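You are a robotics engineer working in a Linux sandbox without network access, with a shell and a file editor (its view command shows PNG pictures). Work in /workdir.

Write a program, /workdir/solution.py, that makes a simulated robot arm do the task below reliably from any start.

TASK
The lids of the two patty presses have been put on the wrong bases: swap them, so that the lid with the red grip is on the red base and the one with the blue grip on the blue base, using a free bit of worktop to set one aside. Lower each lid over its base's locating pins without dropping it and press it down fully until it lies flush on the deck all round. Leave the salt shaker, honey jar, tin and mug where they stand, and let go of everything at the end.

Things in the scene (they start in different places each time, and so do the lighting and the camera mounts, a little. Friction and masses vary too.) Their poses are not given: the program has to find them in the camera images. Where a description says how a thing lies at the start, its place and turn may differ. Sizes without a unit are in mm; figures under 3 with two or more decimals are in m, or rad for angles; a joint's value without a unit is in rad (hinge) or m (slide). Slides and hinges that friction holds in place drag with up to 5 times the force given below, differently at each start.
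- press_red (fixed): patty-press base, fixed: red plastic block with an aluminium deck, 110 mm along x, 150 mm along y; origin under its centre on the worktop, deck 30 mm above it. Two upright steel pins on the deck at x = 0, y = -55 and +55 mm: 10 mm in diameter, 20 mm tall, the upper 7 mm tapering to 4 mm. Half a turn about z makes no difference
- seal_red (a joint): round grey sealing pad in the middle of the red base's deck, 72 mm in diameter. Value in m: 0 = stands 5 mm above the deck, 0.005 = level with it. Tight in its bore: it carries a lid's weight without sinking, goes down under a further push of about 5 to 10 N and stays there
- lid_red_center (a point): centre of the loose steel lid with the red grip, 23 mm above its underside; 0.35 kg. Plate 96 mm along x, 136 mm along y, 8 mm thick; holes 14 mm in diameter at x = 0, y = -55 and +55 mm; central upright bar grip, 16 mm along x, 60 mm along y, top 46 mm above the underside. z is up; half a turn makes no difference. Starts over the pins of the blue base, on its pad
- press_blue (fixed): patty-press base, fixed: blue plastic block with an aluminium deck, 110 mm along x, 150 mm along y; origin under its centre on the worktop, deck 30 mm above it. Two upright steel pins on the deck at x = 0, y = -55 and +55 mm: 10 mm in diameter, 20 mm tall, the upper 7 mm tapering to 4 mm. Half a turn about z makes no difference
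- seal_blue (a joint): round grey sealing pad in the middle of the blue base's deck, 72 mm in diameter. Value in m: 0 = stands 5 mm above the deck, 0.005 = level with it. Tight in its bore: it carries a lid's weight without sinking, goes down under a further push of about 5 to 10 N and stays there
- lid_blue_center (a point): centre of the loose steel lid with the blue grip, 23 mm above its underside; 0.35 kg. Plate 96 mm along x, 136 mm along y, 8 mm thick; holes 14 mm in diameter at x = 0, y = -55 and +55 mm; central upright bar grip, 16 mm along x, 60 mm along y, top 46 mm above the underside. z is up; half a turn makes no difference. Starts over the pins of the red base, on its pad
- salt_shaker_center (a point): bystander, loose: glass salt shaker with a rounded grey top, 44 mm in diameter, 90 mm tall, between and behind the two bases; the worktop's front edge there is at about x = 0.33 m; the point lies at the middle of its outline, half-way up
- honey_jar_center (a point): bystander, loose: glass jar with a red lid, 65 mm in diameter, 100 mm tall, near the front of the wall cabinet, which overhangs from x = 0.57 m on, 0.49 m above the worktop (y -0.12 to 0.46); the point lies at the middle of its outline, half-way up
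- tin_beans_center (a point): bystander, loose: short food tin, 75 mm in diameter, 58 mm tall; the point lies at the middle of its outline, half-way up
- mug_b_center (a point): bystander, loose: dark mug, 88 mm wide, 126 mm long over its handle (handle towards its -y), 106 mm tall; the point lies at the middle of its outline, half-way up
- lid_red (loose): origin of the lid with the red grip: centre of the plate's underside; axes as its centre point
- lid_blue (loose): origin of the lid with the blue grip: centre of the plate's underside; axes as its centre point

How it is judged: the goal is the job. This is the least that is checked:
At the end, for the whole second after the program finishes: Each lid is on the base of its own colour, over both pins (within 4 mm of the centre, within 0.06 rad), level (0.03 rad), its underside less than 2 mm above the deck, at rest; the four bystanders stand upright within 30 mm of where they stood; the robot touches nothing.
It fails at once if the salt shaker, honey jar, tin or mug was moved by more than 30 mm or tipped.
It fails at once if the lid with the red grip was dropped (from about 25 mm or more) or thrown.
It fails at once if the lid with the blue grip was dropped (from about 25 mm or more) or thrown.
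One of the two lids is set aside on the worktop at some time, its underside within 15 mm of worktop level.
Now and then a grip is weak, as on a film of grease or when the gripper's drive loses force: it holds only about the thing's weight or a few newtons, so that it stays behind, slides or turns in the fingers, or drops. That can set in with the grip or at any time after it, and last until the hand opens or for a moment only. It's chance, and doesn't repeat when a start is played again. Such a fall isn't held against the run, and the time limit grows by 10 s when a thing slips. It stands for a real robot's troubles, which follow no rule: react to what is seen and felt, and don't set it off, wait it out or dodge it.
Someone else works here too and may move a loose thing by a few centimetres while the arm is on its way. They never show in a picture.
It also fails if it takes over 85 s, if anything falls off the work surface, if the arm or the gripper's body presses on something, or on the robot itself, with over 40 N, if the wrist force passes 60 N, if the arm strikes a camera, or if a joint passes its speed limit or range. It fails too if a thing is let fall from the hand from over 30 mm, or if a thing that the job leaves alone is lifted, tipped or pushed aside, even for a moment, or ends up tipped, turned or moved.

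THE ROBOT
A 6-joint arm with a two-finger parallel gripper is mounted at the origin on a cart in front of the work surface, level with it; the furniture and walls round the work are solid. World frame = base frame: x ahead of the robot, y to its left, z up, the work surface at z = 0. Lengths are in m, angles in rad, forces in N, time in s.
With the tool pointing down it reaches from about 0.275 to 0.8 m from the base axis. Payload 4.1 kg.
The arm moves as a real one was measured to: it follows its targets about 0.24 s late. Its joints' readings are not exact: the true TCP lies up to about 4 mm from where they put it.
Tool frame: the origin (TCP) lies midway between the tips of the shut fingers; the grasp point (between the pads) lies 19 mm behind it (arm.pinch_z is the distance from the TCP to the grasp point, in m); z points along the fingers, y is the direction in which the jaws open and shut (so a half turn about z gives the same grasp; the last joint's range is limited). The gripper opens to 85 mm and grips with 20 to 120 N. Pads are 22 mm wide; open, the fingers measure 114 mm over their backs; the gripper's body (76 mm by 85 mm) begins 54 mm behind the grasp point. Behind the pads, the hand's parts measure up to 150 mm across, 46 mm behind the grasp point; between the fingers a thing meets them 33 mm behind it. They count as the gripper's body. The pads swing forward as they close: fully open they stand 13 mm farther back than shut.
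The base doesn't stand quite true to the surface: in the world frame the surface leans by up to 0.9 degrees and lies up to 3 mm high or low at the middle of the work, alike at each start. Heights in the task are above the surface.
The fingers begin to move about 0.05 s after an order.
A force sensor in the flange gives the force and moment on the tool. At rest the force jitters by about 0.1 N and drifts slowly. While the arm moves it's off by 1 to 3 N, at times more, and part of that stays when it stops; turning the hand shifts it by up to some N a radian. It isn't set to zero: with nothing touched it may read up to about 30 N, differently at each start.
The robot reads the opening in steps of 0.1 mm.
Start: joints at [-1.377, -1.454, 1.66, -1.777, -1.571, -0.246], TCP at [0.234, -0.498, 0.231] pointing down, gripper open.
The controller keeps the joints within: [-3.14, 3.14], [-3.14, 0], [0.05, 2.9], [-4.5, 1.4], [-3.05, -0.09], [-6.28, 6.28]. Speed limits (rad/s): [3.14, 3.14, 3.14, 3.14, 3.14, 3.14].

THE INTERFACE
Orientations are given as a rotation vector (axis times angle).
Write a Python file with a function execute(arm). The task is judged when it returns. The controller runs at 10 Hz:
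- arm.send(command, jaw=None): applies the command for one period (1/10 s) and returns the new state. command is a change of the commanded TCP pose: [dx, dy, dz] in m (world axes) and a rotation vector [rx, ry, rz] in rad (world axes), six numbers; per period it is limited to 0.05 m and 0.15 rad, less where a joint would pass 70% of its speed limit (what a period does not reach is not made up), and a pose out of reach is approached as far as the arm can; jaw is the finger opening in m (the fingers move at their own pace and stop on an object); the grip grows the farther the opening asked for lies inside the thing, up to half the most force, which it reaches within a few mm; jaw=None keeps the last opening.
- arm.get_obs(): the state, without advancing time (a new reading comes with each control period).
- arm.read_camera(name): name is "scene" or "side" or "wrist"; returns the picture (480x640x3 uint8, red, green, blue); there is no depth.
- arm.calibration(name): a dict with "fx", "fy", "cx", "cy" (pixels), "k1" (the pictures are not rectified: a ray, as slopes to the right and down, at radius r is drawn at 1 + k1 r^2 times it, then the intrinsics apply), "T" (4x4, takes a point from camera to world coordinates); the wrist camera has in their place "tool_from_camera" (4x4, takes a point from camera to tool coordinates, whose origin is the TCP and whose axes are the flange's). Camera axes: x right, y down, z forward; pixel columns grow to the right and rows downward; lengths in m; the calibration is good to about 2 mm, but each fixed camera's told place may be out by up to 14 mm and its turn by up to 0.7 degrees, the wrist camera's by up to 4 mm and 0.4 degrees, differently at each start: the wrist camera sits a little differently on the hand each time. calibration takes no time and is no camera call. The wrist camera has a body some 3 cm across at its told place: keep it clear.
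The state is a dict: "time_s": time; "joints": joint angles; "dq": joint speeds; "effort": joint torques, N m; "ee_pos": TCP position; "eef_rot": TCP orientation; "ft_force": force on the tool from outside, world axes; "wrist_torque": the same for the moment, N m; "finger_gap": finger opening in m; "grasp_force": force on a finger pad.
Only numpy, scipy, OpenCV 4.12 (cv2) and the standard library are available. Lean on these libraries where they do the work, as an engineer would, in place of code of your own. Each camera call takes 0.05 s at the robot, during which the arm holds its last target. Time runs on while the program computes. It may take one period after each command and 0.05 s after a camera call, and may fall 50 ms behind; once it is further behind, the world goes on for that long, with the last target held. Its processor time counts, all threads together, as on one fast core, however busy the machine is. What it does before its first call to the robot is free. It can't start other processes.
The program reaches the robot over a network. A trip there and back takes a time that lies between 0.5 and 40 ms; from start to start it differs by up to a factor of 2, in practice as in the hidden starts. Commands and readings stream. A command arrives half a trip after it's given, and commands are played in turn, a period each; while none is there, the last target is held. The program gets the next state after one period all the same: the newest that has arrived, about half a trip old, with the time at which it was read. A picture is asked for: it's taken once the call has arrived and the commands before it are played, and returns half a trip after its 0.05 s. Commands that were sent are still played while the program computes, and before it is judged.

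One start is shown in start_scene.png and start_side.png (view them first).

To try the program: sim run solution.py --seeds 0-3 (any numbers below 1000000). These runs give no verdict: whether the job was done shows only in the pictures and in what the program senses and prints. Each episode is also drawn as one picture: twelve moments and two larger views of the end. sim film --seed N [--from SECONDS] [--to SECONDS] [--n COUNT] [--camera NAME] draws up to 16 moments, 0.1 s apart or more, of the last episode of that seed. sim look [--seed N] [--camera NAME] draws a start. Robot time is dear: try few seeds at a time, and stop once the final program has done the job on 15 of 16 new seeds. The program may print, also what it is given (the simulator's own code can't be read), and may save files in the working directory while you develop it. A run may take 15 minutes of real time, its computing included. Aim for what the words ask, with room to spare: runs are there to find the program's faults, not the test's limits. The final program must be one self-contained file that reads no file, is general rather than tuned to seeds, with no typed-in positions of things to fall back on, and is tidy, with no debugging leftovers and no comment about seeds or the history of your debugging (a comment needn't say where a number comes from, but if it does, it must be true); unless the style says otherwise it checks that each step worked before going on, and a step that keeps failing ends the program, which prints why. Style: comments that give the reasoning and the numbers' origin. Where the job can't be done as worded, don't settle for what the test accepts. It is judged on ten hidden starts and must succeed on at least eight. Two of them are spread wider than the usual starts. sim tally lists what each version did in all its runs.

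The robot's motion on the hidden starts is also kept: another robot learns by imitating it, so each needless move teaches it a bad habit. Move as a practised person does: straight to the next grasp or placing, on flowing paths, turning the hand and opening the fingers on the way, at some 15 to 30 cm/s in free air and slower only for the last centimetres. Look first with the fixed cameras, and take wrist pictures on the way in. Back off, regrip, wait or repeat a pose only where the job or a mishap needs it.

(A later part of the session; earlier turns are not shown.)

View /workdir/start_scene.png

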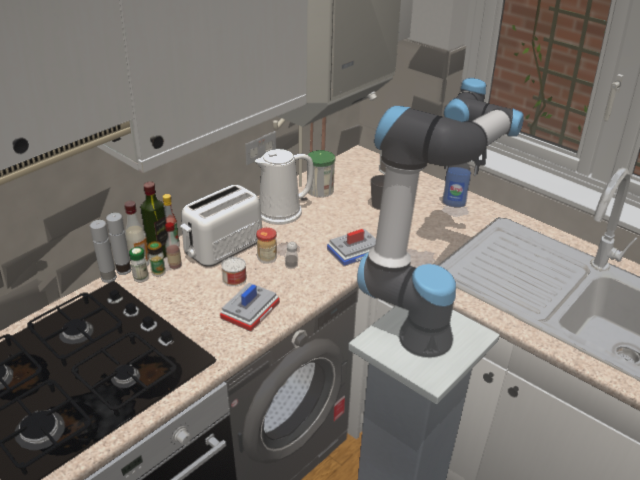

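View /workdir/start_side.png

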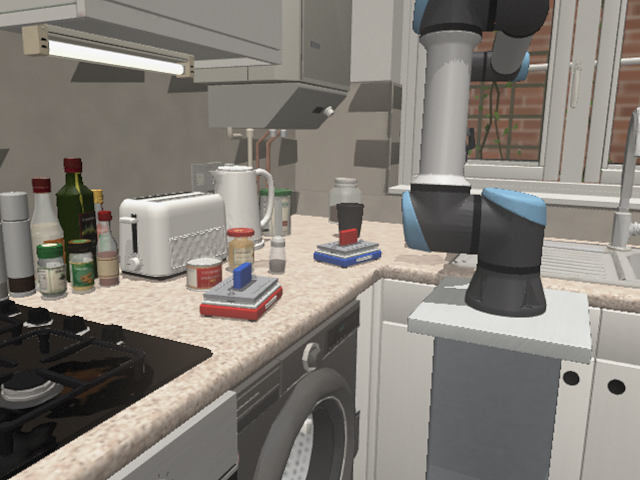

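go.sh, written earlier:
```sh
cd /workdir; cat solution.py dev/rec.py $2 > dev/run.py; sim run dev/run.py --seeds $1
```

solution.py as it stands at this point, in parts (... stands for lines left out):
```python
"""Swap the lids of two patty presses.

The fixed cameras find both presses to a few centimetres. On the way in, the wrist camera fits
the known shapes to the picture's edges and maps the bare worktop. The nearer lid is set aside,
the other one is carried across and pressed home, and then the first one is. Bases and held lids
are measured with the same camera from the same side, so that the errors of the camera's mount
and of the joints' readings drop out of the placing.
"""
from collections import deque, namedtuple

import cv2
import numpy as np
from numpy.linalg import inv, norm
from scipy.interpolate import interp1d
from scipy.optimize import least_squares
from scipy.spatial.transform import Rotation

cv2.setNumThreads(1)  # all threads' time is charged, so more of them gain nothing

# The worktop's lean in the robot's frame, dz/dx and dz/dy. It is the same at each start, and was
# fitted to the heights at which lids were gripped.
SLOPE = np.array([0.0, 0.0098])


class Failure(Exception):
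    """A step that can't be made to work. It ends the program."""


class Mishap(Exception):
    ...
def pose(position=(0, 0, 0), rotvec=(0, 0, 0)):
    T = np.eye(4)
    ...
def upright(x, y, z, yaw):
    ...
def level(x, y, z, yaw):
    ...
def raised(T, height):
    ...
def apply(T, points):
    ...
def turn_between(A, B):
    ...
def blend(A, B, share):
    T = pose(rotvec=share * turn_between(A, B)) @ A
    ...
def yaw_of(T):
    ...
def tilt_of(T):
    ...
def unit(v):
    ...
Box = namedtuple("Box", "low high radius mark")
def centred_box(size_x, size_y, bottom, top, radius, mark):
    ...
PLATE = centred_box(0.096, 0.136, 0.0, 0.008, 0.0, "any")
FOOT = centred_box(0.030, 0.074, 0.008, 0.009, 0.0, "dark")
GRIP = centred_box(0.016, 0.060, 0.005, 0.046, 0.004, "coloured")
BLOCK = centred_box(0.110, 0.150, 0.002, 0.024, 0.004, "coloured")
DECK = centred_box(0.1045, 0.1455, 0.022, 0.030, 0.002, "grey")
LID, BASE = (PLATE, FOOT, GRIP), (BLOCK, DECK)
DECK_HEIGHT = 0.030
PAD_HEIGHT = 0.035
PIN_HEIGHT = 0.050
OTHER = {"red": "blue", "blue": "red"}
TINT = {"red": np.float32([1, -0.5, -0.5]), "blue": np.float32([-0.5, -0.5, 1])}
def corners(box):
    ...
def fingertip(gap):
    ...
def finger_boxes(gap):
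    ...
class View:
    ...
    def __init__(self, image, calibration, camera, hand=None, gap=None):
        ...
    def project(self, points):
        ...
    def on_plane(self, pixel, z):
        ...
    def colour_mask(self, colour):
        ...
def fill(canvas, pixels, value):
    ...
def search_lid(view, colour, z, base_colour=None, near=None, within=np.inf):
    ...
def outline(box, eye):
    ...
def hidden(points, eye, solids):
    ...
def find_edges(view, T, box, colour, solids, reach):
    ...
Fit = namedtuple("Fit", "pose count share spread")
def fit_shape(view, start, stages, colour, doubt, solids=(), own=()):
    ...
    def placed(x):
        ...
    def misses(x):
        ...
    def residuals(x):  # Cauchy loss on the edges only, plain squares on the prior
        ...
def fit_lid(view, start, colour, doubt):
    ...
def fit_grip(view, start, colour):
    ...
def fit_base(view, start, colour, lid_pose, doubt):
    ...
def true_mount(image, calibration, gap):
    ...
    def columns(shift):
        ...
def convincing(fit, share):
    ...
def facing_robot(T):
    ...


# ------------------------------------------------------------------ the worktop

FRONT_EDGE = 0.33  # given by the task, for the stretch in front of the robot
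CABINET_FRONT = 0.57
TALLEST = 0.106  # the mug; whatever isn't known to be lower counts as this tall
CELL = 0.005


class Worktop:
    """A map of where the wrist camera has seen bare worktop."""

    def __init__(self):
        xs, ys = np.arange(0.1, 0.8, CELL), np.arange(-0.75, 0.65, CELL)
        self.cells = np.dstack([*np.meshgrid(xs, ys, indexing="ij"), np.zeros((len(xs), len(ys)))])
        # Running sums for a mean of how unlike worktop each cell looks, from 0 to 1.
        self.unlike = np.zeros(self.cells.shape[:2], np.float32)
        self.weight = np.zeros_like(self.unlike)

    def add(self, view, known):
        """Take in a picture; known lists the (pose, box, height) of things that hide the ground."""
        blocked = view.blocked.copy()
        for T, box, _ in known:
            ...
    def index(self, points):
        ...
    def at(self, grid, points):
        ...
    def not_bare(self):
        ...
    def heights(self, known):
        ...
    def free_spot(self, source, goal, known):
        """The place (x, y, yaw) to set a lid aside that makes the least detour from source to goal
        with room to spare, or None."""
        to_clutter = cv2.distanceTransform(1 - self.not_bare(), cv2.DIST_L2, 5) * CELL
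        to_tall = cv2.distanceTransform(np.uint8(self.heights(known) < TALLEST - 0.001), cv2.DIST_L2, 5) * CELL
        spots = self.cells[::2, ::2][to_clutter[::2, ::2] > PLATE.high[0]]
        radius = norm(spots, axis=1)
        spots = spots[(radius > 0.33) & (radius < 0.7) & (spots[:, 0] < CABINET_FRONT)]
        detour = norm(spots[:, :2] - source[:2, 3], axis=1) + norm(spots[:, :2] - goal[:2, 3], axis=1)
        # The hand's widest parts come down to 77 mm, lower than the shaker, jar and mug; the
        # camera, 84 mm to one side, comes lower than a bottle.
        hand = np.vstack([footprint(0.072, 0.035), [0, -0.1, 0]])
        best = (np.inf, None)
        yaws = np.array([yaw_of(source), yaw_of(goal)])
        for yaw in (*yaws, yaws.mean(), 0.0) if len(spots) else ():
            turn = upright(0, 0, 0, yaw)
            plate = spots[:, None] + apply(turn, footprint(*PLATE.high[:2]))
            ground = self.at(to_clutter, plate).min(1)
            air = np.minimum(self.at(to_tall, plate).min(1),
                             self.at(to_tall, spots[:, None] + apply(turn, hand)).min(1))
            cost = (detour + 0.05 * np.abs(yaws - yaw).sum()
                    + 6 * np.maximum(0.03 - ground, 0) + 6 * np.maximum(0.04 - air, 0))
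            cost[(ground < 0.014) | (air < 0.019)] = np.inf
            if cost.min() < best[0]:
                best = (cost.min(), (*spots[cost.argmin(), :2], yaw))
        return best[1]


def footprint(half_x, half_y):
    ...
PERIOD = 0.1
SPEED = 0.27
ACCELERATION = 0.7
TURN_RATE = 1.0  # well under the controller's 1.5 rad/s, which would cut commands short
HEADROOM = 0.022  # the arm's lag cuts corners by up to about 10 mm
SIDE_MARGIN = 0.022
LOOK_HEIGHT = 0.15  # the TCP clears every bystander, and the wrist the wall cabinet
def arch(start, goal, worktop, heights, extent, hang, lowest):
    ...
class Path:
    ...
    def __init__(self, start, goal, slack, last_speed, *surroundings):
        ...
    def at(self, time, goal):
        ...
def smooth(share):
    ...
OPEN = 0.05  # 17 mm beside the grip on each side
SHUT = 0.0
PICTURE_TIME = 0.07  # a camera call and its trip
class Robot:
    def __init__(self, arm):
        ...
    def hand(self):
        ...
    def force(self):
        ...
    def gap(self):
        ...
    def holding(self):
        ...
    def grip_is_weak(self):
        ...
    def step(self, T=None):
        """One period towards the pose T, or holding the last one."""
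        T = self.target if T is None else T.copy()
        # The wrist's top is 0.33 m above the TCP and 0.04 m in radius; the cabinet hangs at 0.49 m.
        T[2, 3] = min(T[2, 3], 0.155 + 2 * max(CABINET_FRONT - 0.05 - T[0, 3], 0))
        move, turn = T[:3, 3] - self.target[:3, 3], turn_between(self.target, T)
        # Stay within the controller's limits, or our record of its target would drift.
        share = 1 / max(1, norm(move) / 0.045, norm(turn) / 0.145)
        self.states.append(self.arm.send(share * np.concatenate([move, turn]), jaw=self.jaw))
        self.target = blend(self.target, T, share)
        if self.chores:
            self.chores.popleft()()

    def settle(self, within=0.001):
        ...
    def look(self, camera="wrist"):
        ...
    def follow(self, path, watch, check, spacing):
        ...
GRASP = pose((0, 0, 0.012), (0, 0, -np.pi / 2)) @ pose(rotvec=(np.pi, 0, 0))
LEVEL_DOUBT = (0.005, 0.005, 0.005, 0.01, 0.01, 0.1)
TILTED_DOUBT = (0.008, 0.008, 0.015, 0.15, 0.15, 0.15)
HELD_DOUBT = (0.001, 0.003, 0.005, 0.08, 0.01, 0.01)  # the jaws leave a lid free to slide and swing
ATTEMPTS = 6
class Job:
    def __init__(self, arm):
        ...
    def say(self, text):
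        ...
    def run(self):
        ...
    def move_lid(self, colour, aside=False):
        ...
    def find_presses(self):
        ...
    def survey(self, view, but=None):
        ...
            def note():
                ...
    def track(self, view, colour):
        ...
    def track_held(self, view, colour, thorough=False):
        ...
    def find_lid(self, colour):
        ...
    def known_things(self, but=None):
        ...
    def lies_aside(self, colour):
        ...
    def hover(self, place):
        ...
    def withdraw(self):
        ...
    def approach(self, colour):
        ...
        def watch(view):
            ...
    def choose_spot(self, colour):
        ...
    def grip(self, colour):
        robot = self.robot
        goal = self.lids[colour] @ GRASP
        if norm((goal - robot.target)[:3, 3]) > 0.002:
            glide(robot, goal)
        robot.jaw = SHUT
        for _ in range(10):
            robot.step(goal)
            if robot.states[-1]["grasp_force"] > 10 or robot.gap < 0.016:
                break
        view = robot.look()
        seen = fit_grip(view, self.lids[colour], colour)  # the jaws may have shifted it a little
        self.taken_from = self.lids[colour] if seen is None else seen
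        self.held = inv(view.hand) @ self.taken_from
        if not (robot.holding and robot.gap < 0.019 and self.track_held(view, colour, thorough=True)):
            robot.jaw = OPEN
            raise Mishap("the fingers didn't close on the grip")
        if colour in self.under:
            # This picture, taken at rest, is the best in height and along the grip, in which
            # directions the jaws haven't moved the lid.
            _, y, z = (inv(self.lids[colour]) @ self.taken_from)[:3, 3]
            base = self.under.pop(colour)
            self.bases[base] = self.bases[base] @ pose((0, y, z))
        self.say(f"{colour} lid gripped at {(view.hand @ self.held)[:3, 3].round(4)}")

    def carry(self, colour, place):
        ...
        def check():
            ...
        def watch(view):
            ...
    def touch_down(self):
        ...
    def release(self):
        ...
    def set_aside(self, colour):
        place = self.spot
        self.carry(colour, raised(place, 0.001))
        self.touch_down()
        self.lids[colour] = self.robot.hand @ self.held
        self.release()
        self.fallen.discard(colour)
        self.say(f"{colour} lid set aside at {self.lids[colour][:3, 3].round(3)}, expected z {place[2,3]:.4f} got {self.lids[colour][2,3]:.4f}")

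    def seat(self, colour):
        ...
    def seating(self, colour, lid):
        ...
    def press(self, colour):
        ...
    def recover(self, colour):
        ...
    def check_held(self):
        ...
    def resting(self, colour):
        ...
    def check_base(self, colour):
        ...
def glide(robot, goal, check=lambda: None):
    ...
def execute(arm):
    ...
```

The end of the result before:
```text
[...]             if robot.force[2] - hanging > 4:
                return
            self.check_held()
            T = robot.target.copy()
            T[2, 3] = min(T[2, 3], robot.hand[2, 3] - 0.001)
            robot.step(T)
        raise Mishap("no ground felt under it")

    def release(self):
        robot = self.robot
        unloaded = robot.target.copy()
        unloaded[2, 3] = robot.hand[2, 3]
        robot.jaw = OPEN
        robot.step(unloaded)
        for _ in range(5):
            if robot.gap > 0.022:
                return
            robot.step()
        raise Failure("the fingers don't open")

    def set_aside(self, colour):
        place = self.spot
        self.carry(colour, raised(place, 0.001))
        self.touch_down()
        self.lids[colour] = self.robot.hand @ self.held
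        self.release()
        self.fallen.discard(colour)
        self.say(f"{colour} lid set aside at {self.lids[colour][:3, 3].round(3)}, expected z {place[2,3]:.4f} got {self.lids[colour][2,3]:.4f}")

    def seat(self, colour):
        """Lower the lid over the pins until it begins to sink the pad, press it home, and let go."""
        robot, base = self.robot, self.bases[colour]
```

```bash
cd /workdir && sed -n 1000,1135p solution.py; cat dev/go.sh; cat dev/rec.py; cat dev/short.py; cat dev/ed.py; sim tally
```

View /workdir/start_scene.png

View /workdir/start_side.png

```text
        robot, base = self.robot, self.bases[colour]
        self.carry(colour, raised(base, PAD_HEIGHT - 0.001))
        force = self.press(colour)
        self.release()
        self.lids[colour] = raised(base, DECK_HEIGHT)
        seen = fit_grip(robot.look(), self.lids[colour], colour)
        off_centre, gap = (np.inf, np.inf) if seen is None else self.seating(colour, seen)
        if off_centre > 0.004 or gap > 0.002:
            raise Mishap("doesn't lie flush after the release")
        self.fallen.discard(colour)
        self.say(f"{colour} lid pressed home with {force:.0f} N: {1000 * off_centre:.1f} mm off centre, "
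                 f"{1000 * gap:.1f} mm above the deck")

    def seating(self, colour, lid):
        """How far a lid at this pose is from its base's centre, and above the deck."""
        x, y, z = (inv(self.bases[colour]) @ lid)[:3, 3]
        return np.hypot(x, y), z - DECK_HEIGHT

    def press(self, colour):
        """Push until the lid stops and a picture shows it on the deck; returns the force.

        The arm is too stiff and late to be stopped by a force reading, so the force is set by how
        far the target leads the hand: 1.4 mm gives 17 to 36 N, depending on the reach, and the pad
        should need 10. For a tighter pad the lead grows slowly, short of the wrist's 60 N."""
        robot = self.robot
        hanging = np.median([state["ft_force"] for state in robot.states], axis=0)
        robot.settle(0.004)
        # The lid may have slid since the last picture. With a new one, the hand can go briskly
        # to the deck, and the 0.6 mm beyond by which the arm gives under the pad's drag.
        if not (robot.holding and self.track_held(robot.look(), colour)):
            raise Mishap("moved in the fingers")
        brisk_to = (raised(self.bases[colour], DECK_HEIGHT - 0.0006) @ inv(self.held))[2, 3]
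        lead, enough, push = 0.0014, 19, np.zeros(3)
        for _ in range(80):
            T, height, earlier = robot.target.copy(), robot.hand[2, 3], push
            if norm(push) < 25:
                T[2, 3] = min(T[2, 3], max(brisk_to, T[2, 3] - 0.0012))
            T[2, 3] = min(T[2, 3], height - lead)
            T[:2, 3] += 1.2e-5 * push[:2]  # give way to the pins
            robot.step(T)
            push = robot.force - hanging
            self.check_held()
            if height - robot.hand[2, 3] > 0.00012:
                continue
            if push[2] > enough:
                # The stop may also be a tight pad, met by fingers that have slid down the grip.
                view = robot.look()
                if self.track_held(view, colour) and self.seating(colour, view.hand @ self.held)[1] < 0.0015:
                    return push[2]
                enough = push[2] + 5
            if norm(push) > 53:
                break
            if push[2] - earlier[2] < 1.5 and norm(push) < 48:
                lead += 0.00015 if norm(push) < 30 else 0.00006
        raise Mishap("doesn't go down onto the deck")

    def recover(self, colour):
        """After a mishap: put back a lid that is barely lifted and keep hold of one that is under
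        way; otherwise open the fingers and see where it lies."""
        robot = self.robot
        robot.chores.clear()
        if not robot.holding:
            robot.jaw = OPEN
        stop = robot.target.copy()
        stop[2, 3] = max(stop[2, 3], robot.hand[2, 3])  # no further down
        robot.step(stop)
        robot.settle(0.003)
        if robot.holding:
            view = robot.look()
            if self.track_held(view, colour, thorough=True):
                self.lids[colour] = view.hand @ self.held
            elif robot.holding:
                raise Mishap("can't be made out in the fingers")
        if robot.holding and not self.resting(colour):
            *aside, lifted = (self.lids[colour] - self.taken_from)[:3, 3]
            if norm(aside) > 0.003 or lifted > 0.05:
                self.check_base(colour)
                return
            glide(robot, pose((0, 0, min(0.002 - lifted, 0))) @ robot.target, self.check_held)
            self.touch_down()
        robot.jaw = OPEN
        for _ in range(5):
            if robot.gap < OPEN - 0.01:
                robot.step()
        self.fallen.add(colour)
        if not self.track(robot.look(), colour):
            self.find_lid(colour)

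    def check_held(self):
        if not self.robot.holding:
            raise Mishap("slipped out of the fingers")

    def resting(self, colour):
        """Whether the held lid is on the worktop or a pad, so that the fingers may open."""
        lid = self.lids[colour]
        on_pad = any(off < 0.004 and gap < 0.008 for off, gap in (self.seating(c, lid) for c in OTHER))
        return on_pad or lid[2, 3] - self.bases[colour][2, 3] < 0.006

    def check_base(self, colour):
        """If the held lid was stopped just above its base, lift it a little and measure anew."""
        off_centre, gap = self.seating(colour, self.lids[colour])
        if off_centre < 0.015 and gap < 0.03:
            glide(self.robot, pose((0, 0, 0.05 - gap)) @ self.robot.target)
            view = self.robot.look()
            fit = fit_base(view, self.bases[colour], colour, view.hand @ self.held,
                           (0.004, 0.004, 3e-4, 0.001, 0.001, 0.04))
            if fit.count >= 30:
                self.bases[colour] = fit.pose


def glide(robot, goal, check=lambda: None):
    """Move smoothly to a pose, rising before moving across, and come to rest there."""
    start = robot.target
    rise = max(goal[2, 3] - start[2, 3], 0)
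    distance = max(norm((goal - start)[:3, 3]), 0.25 * norm(turn_between(start, goal)))
    count = int(np.sqrt(distance / 0.002) + distance / 0.04) + 1
    delay = 0.5 * min(rise / 0.05, 1) * (norm((goal - start)[:2, 3]) > 0.005)
    total = int(count * (1 + delay))
    for k in range(1, total + 1):
        T = blend(start, goal, smooth(max(k - total + count, 0) / count))
        T[2, 3] = start[2, 3] + smooth(min(k / count, 1)) * (goal[2, 3] - start[2, 3])
        robot.step(T)
        check()
    robot.settle()


def execute(arm):
    try:
        Job(arm).run()
    except Failure as failure:
        print(f"stopped: {failure}")
cd /workdir; cat solution.py dev/rec.py $2 > dev/run.py; sim run dev/run.py --seeds $1


import pickle, time as _time, traceback
class Sink:
    f=None
    def __init__(s,k): s.k=k
    def append(s,x):
        if x[0]=='pic': x=(x[0],x[1],cv2.imencode('.jpg',x[2][...,::-1],[cv2.IMWRITE_JPEG_QUALITY,97,cv2.IMWRITE_JPEG_SAMPLING_FACTOR,cv2.IMWRITE_JPEG_SAMPLING_FACTOR_444])[1])
        pickle.dump((s.k,x),Sink.f); Sink.f.flush()
class Rec:
    def __init__(s,arm): s.arm=arm; s.ev=Sink('ev')
    def __getattr__(s,n): return getattr(s.arm,n)
    def get_obs(s): o=s.arm.get_obs(); s.ev.append(('obs',o)); return o
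    def send(s,c,jaw=None): o=s.arm.send(c,jaw=jaw); s.ev.append(('send',np.array(c),jaw,o)); return o
    def read_camera(s,n): im=s.arm.read_camera(n); s.ev.append(('pic',n,im)); return im
_ex=execute
NOTES=Sink('note')
_tr=Job.track
def _track(self,view,colour):
    r=_tr(self,view,colour); NOTES.append(('track',self.robot.states[-1]['time_s'],colour,r,self.lids[colour].copy(),view.hand.copy(),list(self.offsets[colour][-1:]))); return r
Job.track=_track
_th=Job.track_held
def _trackh(self,view,colour,thorough=False):
    r=_th(self,view,colour,thorough); NOTES.append(('held',self.robot.states[-1]['time_s'],colour,r,GRASP@self.held,view.hand.copy(),[])); return r
Job.track_held=_trackh
_fs=Worktop.free_spot
def _free(self,*a):
    r=_fs(self,*a); NOTES.append(('spot',np.uint8(self.weight>0),self.not_bare(),self.heights(a[2]),r,a[:2])); return r
Worktop.free_spot=_free
_pi=Path.__init__
def _pinit(self,*a):
    _pi(self,*a); NOTES.append(('path',self.points.copy(),self.times.copy(),a[5].copy()))
Path.__init__=_pinit
def execute(arm):
    cal={n:arm.calibration(n) for n in ('scene','side','wrist')}
    tag='%06d'%(abs(cal['scene']['T'][0][3]*1e7)%1e6); print('tag',tag)
    Sink.f=open('dev/r_%s.pkl'%tag,'wb'); pickle.dump(('cal',cal),Sink.f)
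    try: _ex(Rec(arm))
    except Exception: traceback.print_exc(file=__import__('sys').stdout)
_st=Robot.step
def _step(self,T=None):
    if self.states[-1]['time_s']>45: raise Failure('dev time cap')
    _st(self,T)
Robot.step=_step
s=open('/workdir/solution.py').read()
def rep(a,b):
    global s
    assert s.count(a)==1,(s.count(a),a)
    s=s.replace(a,b)
def between(a,b,new):
    global s
    assert s.count(a)==1,a
    i=s.index(a); j=s.index(b,i); s=s[:i]+new+s[j:]
def save(): open('/workdir/solution.py','w').write(s)
version 1, dev/probe.py: 2 runs, on seeds 0-1; peak wrist force 0 N, highest fall 0 mm, largest shift of a thing to be left alone 0 mm
version 2, dev/probe2.py: 1 runs, on seeds 0; peak wrist force 1 N, highest fall 0 mm, largest shift of a thing to be left alone 0 mm
version 3, dev/probe3.py: 2 runs, on seeds 0-1; peak wrist force 60 N, highest fall 0 mm, largest shift of a thing to be left alone 0 mm
version 4, dev/run.py: 1 runs, on seeds 0; peak wrist force 23 N, highest fall 0 mm, largest shift of a thing to be left alone 0 mm
version 5, dev/run.py: 4 runs, on seeds 1-4; peak wrist force 60 N, highest fall 7 mm, largest shift of a thing to be left alone 148 mm
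version 6, dev/run.py: 2 runs, on seeds 1,3; peak wrist force 64 N, highest fall 4 mm, largest shift of a thing to be left alone 148 mm
version 7, dev/run.py: 7 runs, on seeds 5,9-12,22,25; peak wrist force 1 N, highest fall 0 mm, largest shift of a thing to be left alone 0 mm
version 8, dev/run.py: 4 runs, on seeds 2-4,22; peak wrist force 39 N, highest fall 0 mm, largest shift of a thing to be left alone 0 mm
version 9, dev/run.py: 6 runs, on seeds 5-10; peak wrist force 51 N, highest fall 0 mm, largest shift of a thing to be left alone 0 mm
version 10, dev/run.py: 6 runs, on seeds 8,11-15; peak wrist force 24 N, highest fall 0 mm, largest shift of a thing to be left alone 0 mm
The program as it stands hasn't run.
```

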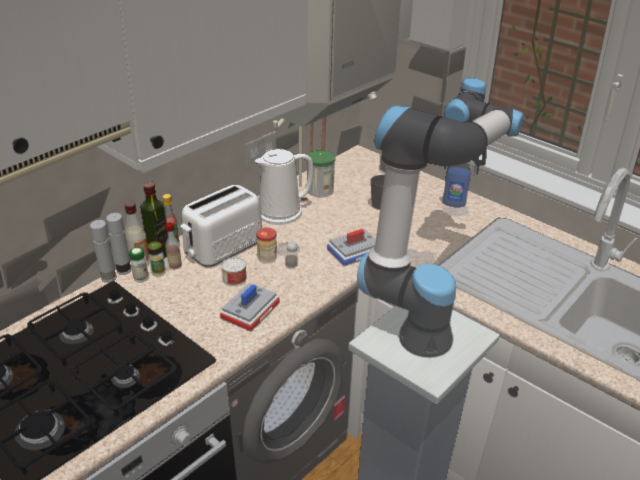

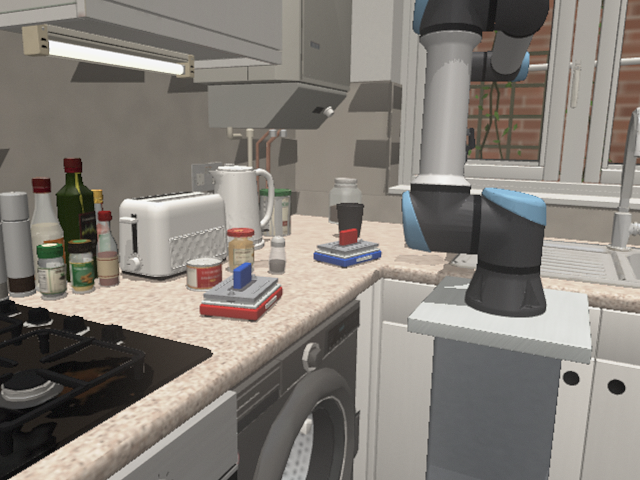

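```bash
cd /workdir && ls dev/*.pkl | wc -l; ls dev; sed -n 1,30p dev/an.py; python3 -c "
import cv2,numpy as np
a=cv2.imread('start_scene.png')[0:160,260:460];b=cv2.imread('start_side.png')[10:170,180:380]
cv2.imwrite('dev/m.png',np.hstack([cv2.resize(x,None,fx=4,fy=4,interpolation=cv2.INTER_CUBIC) for x in (a,b)]))"
```

View /workdir/dev/m.png

```text
20
an.py
e1.py
e2.py
e3.py
e4.py
e5.py
e6.py
e7.py
ed.py
go.sh
m.png
o.png
ortho.py
out.txt
p_335334.pkl
p_531233.pkl
probe.py
probe2.py
probe3.py
q0.pkl
r_333075.pkl
r_335334.pkl
r_382344.pkl
r_423592.pkl
r_424194.pkl
r_481483.pkl
r_498720.pkl
r_525182.pkl
r_603456.pkl
r_615062.pkl
r_632650.pkl
r_644145.pkl
r_664204.pkl
r_671507.pkl
r_692619.pkl
r_744610.pkl
r_767406.pkl
rec.py
run.py
short.py
survey.py
t1.py
t10.py
t11.py
t12.py
t13.py
t14.py
t15.py
t16.py
t2.py
t3.py
t4.py
t5.py
t6.py
t7.py
t8.py
t9.py
w.png
import sys,pickle; sys.path.insert(0,'.')
from solution import *
np.set_printoptions(precision=1,suppress=True,linewidth=220)
def show(T): return np.r_[T[:3,3]*1000,np.degrees(turn_between(np.eye(4),T))]
def load(tag):
    f=open('dev/r_%s.pkl'%tag,'rb'); d={'cal':[],'ev':[],'note':[]}
    while True:
        try: k,x=pickle.load(f)
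        except Exception: break
        if k=='ev' and x[0]=='pic': x=(x[0],x[1],cv2.imdecode(x[2],1)[...,::-1].copy())
        d[k].append(x)
    return d['cal'][0],d['ev'],d['note']
def pics(ev):
    out=[]
    for i,e in enumerate(ev):
        if e[0]=='pic' and e[1]=='wrist' and i+1<len(ev) and ev[i+1][0]=='obs': out.append((ev[i+1][-1]['time_s'],e[2],ev[i+1][-1]))
    return out
def timeline(tag,t0,t1):
    cal,ev,notes=load(tag); p=ev[0][1]['ee_pos'].copy(); L=[]; last=None; f0=ev[0][1]['ft_force']
    for e in ev:
        if e[0]=='send':
            p=p+e[1][:3]; o=e[3]; v=0 if last is None else norm(o['ee_pos']-last['ee_pos'])/(o['time_s']-last['time_s']+1e-9); last=o
            L.append((o['time_s'],0,'%s %s v%3.0f F%s gap %.1f %.0f'%(p*1e3,o['ee_pos']*1e3,v*1e3,o['ft_force']-f0,o['finger_gap']*1e3,o['grasp_force'])))
    for n in notes:
        if n[0] in('track','held'): L.append((n[1],1,'      %s %s %s %s %s'%(n[0],n[2],n[3],show(n[4]),np.array(n[6])*[1e3,1e3,57,1] if n[6] else '')))
    for t,_,s in sorted(L,key=lambda x:x[:2]):
        if t0<=t<=t1: print('%.2f'%t,s)
def sheet(tag,times,f='dev/m.png'):
    P=pics(load(tag)[1]); ims=[]
    for t in times:
```

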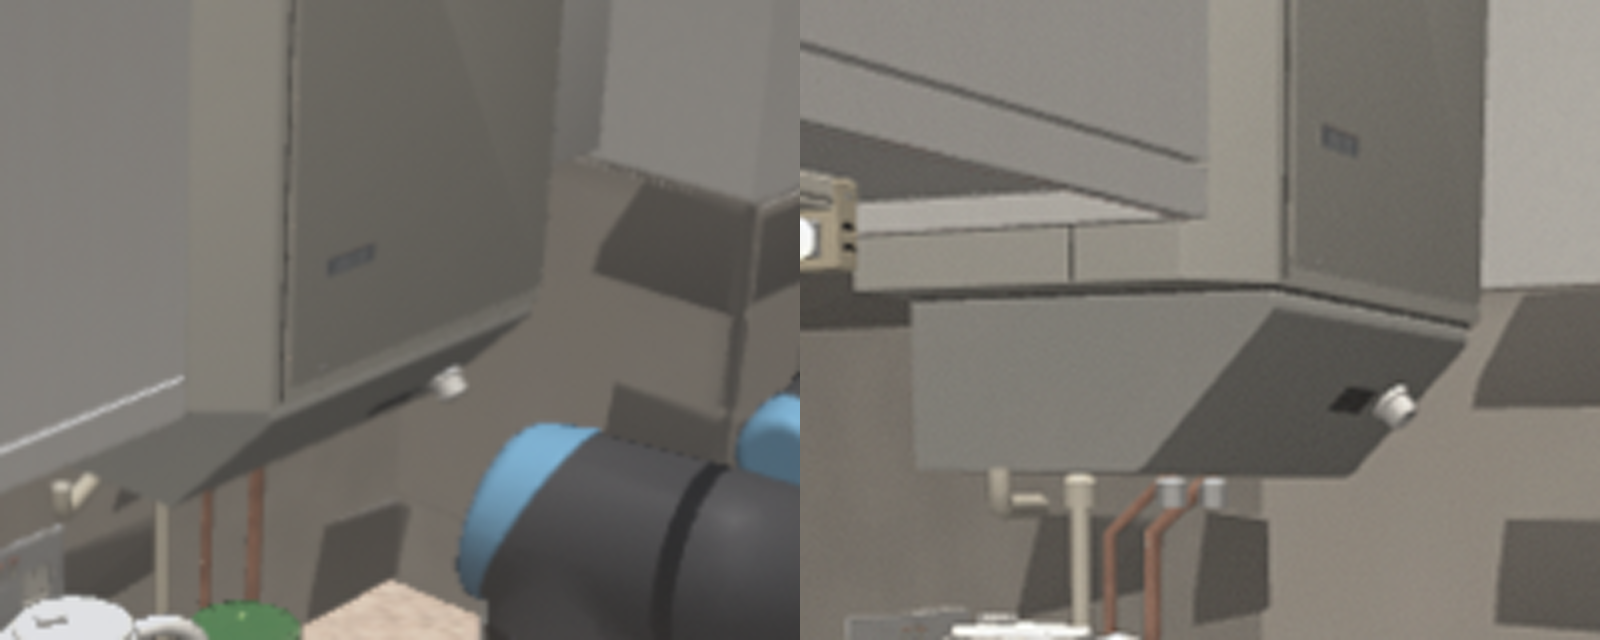

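```bash
cd /workdir && cat > dev/t17.py <<'E'
import sys,glob,pickle; sys.path.insert(0,'.')
from solution import *
np.set_printoptions(precision=3,suppress=True)
ref={n:cv2.imread('start_%s.png'%n) for n in('scene','side')}
P={'A':((330,103),(300.75,81.25)),'B':((393,76),(348.75,90.5)),'C':((303.75,125),(265,127)),'knob':((372.5,95.5),(329,111.5)),'cab':((306.5,103),(281,64.5))}
out={k:[] for k in P}
def grad(i):
    g=cv2.GaussianBlur(np.float32(i).mean(2),(0,0),1); g=np.log(g+5); return np.hypot(*np.gradient(g)).astype(np.float32)
for f in glob.glob('dev/r_*.pkl'):
    h=open(f,'rb'); cal=None; im={}
    try:
        while len(im)<2:
            k,x=pickle.load(h)
            if k=='cal': cal=x
            if k=='ev' and x[0]=='pic' and x[1]!='wrist': im[x[1]]=cv2.imdecode(x[2],1)
    except Exception: continue
    for k,px in P.items():
        A=np.zeros((3,3));b=np.zeros(3);ok=True
        for n,(u,v) in zip(('scene','side'),px):
            ui,vi=int(u),int(v); r=24
            t=grad(ref[n])[vi-r:vi+r,ui-r:ui+r]; y0=max(vi-r-45,0)
            w=grad(im[n])[y0:vi+r+45,ui-r-45:ui+r+45]
            _,s,_,at=cv2.minMaxLoc(cv2.matchTemplate(w,t,cv2.TM_CCOEFF_NORMED)); ok&=s>0.6
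            p=(u+at[0]-45,v+at[1]+y0-(vi-r))
            V=View(im[n],cal[n],np.array(cal[n]['T'])); d=unit(V.on_plane(p,0.3)-V.eye)
            M=np.eye(3)-np.outer(d,d);A+=M;b+=M@V.eye
        if ok: out[k].append(np.linalg.solve(A,b))
for k,v in out.items(): print(k,len(v),np.median(v,0),np.std(v,0))
E
python3 dev/t17.py
```

```text
A 17 [ 0.582 -0.235  0.454] [0.013 0.018 0.011]
B 17 [ 0.579 -0.562  0.454] [0.014 0.023 0.012]
C 17 [ 0.699 -0.243  0.334] [0.016 0.021 0.012]
knob 17 [ 0.625 -0.503  0.385] [0.015 0.024 0.012]
cab 17 [ 0.582 -0.129  0.486] [0.012 0.017 0.01 ]
```

```bash
cd /workdir/dev && cat > e8.py <<'E'
from ed import *
rep("SLOPE = np.array([0.0, 0.0098])","SLOPE = np.array([-0.0044, 0.0094])")
rep("""The nearer lid is set aside,
the other one is carried across and pressed home, and then the first one is. Bases and held lids
are measured with the same camera from the same side, so that the errors of the camera's mount
and of the joints' readings drop out of the placing.""","""One lid is set aside, the other
one is carried across and pressed home, and then the first one is. Bases and held lids are
measured with the same camera from the same side, so that the errors of the camera's mount and of
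the joints' readings drop out of the placing.""")
rep('''CELL = 0.005

''','''CELL = 0.005


def ceiling(x, y):
    """How high the TCP may go. The wrist's top is 0.33 m above it and 0.04 m in radius. The wall
    cabinet hangs at 0.49 m; the boiler beside it, from y = -0.23 on, has the same front and hangs
    at 0.45 m (triangulated with the fixed cameras)."""
    underside = np.interp(y, (-0.18, -0.14), (0.45, 0.49))
    return underside - 0.335 + 3 * np.maximum(CABINET_FRONT - 0.047 - x, 0)

''')
rep("""        spots = spots[(radius > 0.33) & (radius < 0.7) & (spots[:, 0] < CABINET_FRONT)]
""","""        spots = spots[(radius > 0.33) & (radius < 0.7) & (spots[:, 0] < CABINET_FRONT)
                      & (ceiling(spots[:, 0], spots[:, 1]) > LOOK_HEIGHT)]
""")
rep("""        # The wrist's top is 0.33 m above the TCP and 0.04 m in radius; the cabinet hangs at 0.49 m.
        T[2, 3] = min(T[2, 3], 0.155 + 2 * max(CABINET_FRONT - 0.05 - T[0, 3], 0))
""","""        T[2, 3] = min(T[2, 3], ceiling(*T[:2, 3]))
""")
rep("""        place = self.spot
        self.carry(colour, raised(place, 0.001))""","""        self.carry(colour, raised(self.spot, 0.001))""")
rep(""", expected z {place[2,3]:.4f} got {self.lids[colour][2,3]:.4f}")""",'''")''')
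rep("{(view.hand @ self.held)[:3, 3].round(4)}","{self.taken_from[:3, 3].round(3)}")
save()
E
python3 e8.py; cd ..; bash dev/go.sh 11,15,100 dev/short.py
```

```text
seed 11: ran (24.39 s, 0.54 s of it while the program computed)
  peaks (forces smoothed over 0.04 s; joint_speed as a share of its limit): {'wrist_N': 24.57, 'joint_speed': 0.37}
  printed:
    tag 671507
      4.2 s  red lid gripped at [ 0.428 -0.09   0.038]
      6.9 s  red lid set aside at [ 0.37  -0.26   0.002]
     10.7 s  blue lid gripped at [0.455 0.194 0.041]
     14.5 s  blue lid pressed home with 22 N: 0.7 mm off centre, -0.1 mm above the deck
     17.2 s  red lid gripped at [ 0.37  -0.26   0.003]
     21.9 s  red lid pressed home with 20 N: 0.7 mm off centre, -0.0 mm above the deck
     23.1 s  done: both lids lie flush on their own bases
seed 15: ran (29.1 s, 0.79 s of it while the program computed)
  peaks (forces smoothed over 0.04 s; joint_speed as a share of its limit): {'wrist_N': 18.98, 'joint_speed': 0.39}
  printed:
    tag 744610
      5.5 s  blue lid gripped at [0.472 0.242 0.043]
      8.6 s  blue lid set aside at [0.4   0.08  0.007]
     12.1 s  red lid gripped at [ 0.443 -0.312  0.038]
     17.2 s  red lid pressed home with 20 N: 0.8 mm off centre, -0.5 mm above the deck
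     20.5 s  blue lid gripped at [0.4   0.08  0.006]
     26.6 s  blue lid pressed home with 19 N: 2.7 mm off centre, -0.3 mm above the deck
     27.8 s  done: both lids lie flush on their own bases
seed 100: ran (26.69 s, 0.85 s of it while the program computed)
  peaks (forces smoothed over 0.04 s; joint_speed as a share of its limit): {'wrist_N': 23.24, 'joint_speed': 0.4}
  printed:
    tag 410279
      2.6 s  red lid: not seen where it was expected
      5.0 s  red lid gripped at [ 0.463 -0.143  0.038]
      8.1 s  red lid set aside at [ 0.4   -0.32   0.003]
     12.0 s  blue lid gripped at [0.433 0.157 0.042]
     16.3 s  blue lid pressed home with 22 N: 0.5 mm off centre, 0.4 mm above the deck
     19.5 s  red lid gripped at [ 0.4   -0.32   0.003]
     24.2 s  red lid pressed home with 22 N: 0.7 mm off centre, -0.1 mm above the deck
     25.4 s  done: both lids lie flush on their own bases
seed 11 drawn, picture: /workdir/pics/film_38_11.png
seed 15 drawn, picture: /workdir/pics/film_38_15.png
seed 100 drawn, picture: /workdir/pics/film_38_100.png
3 run
```

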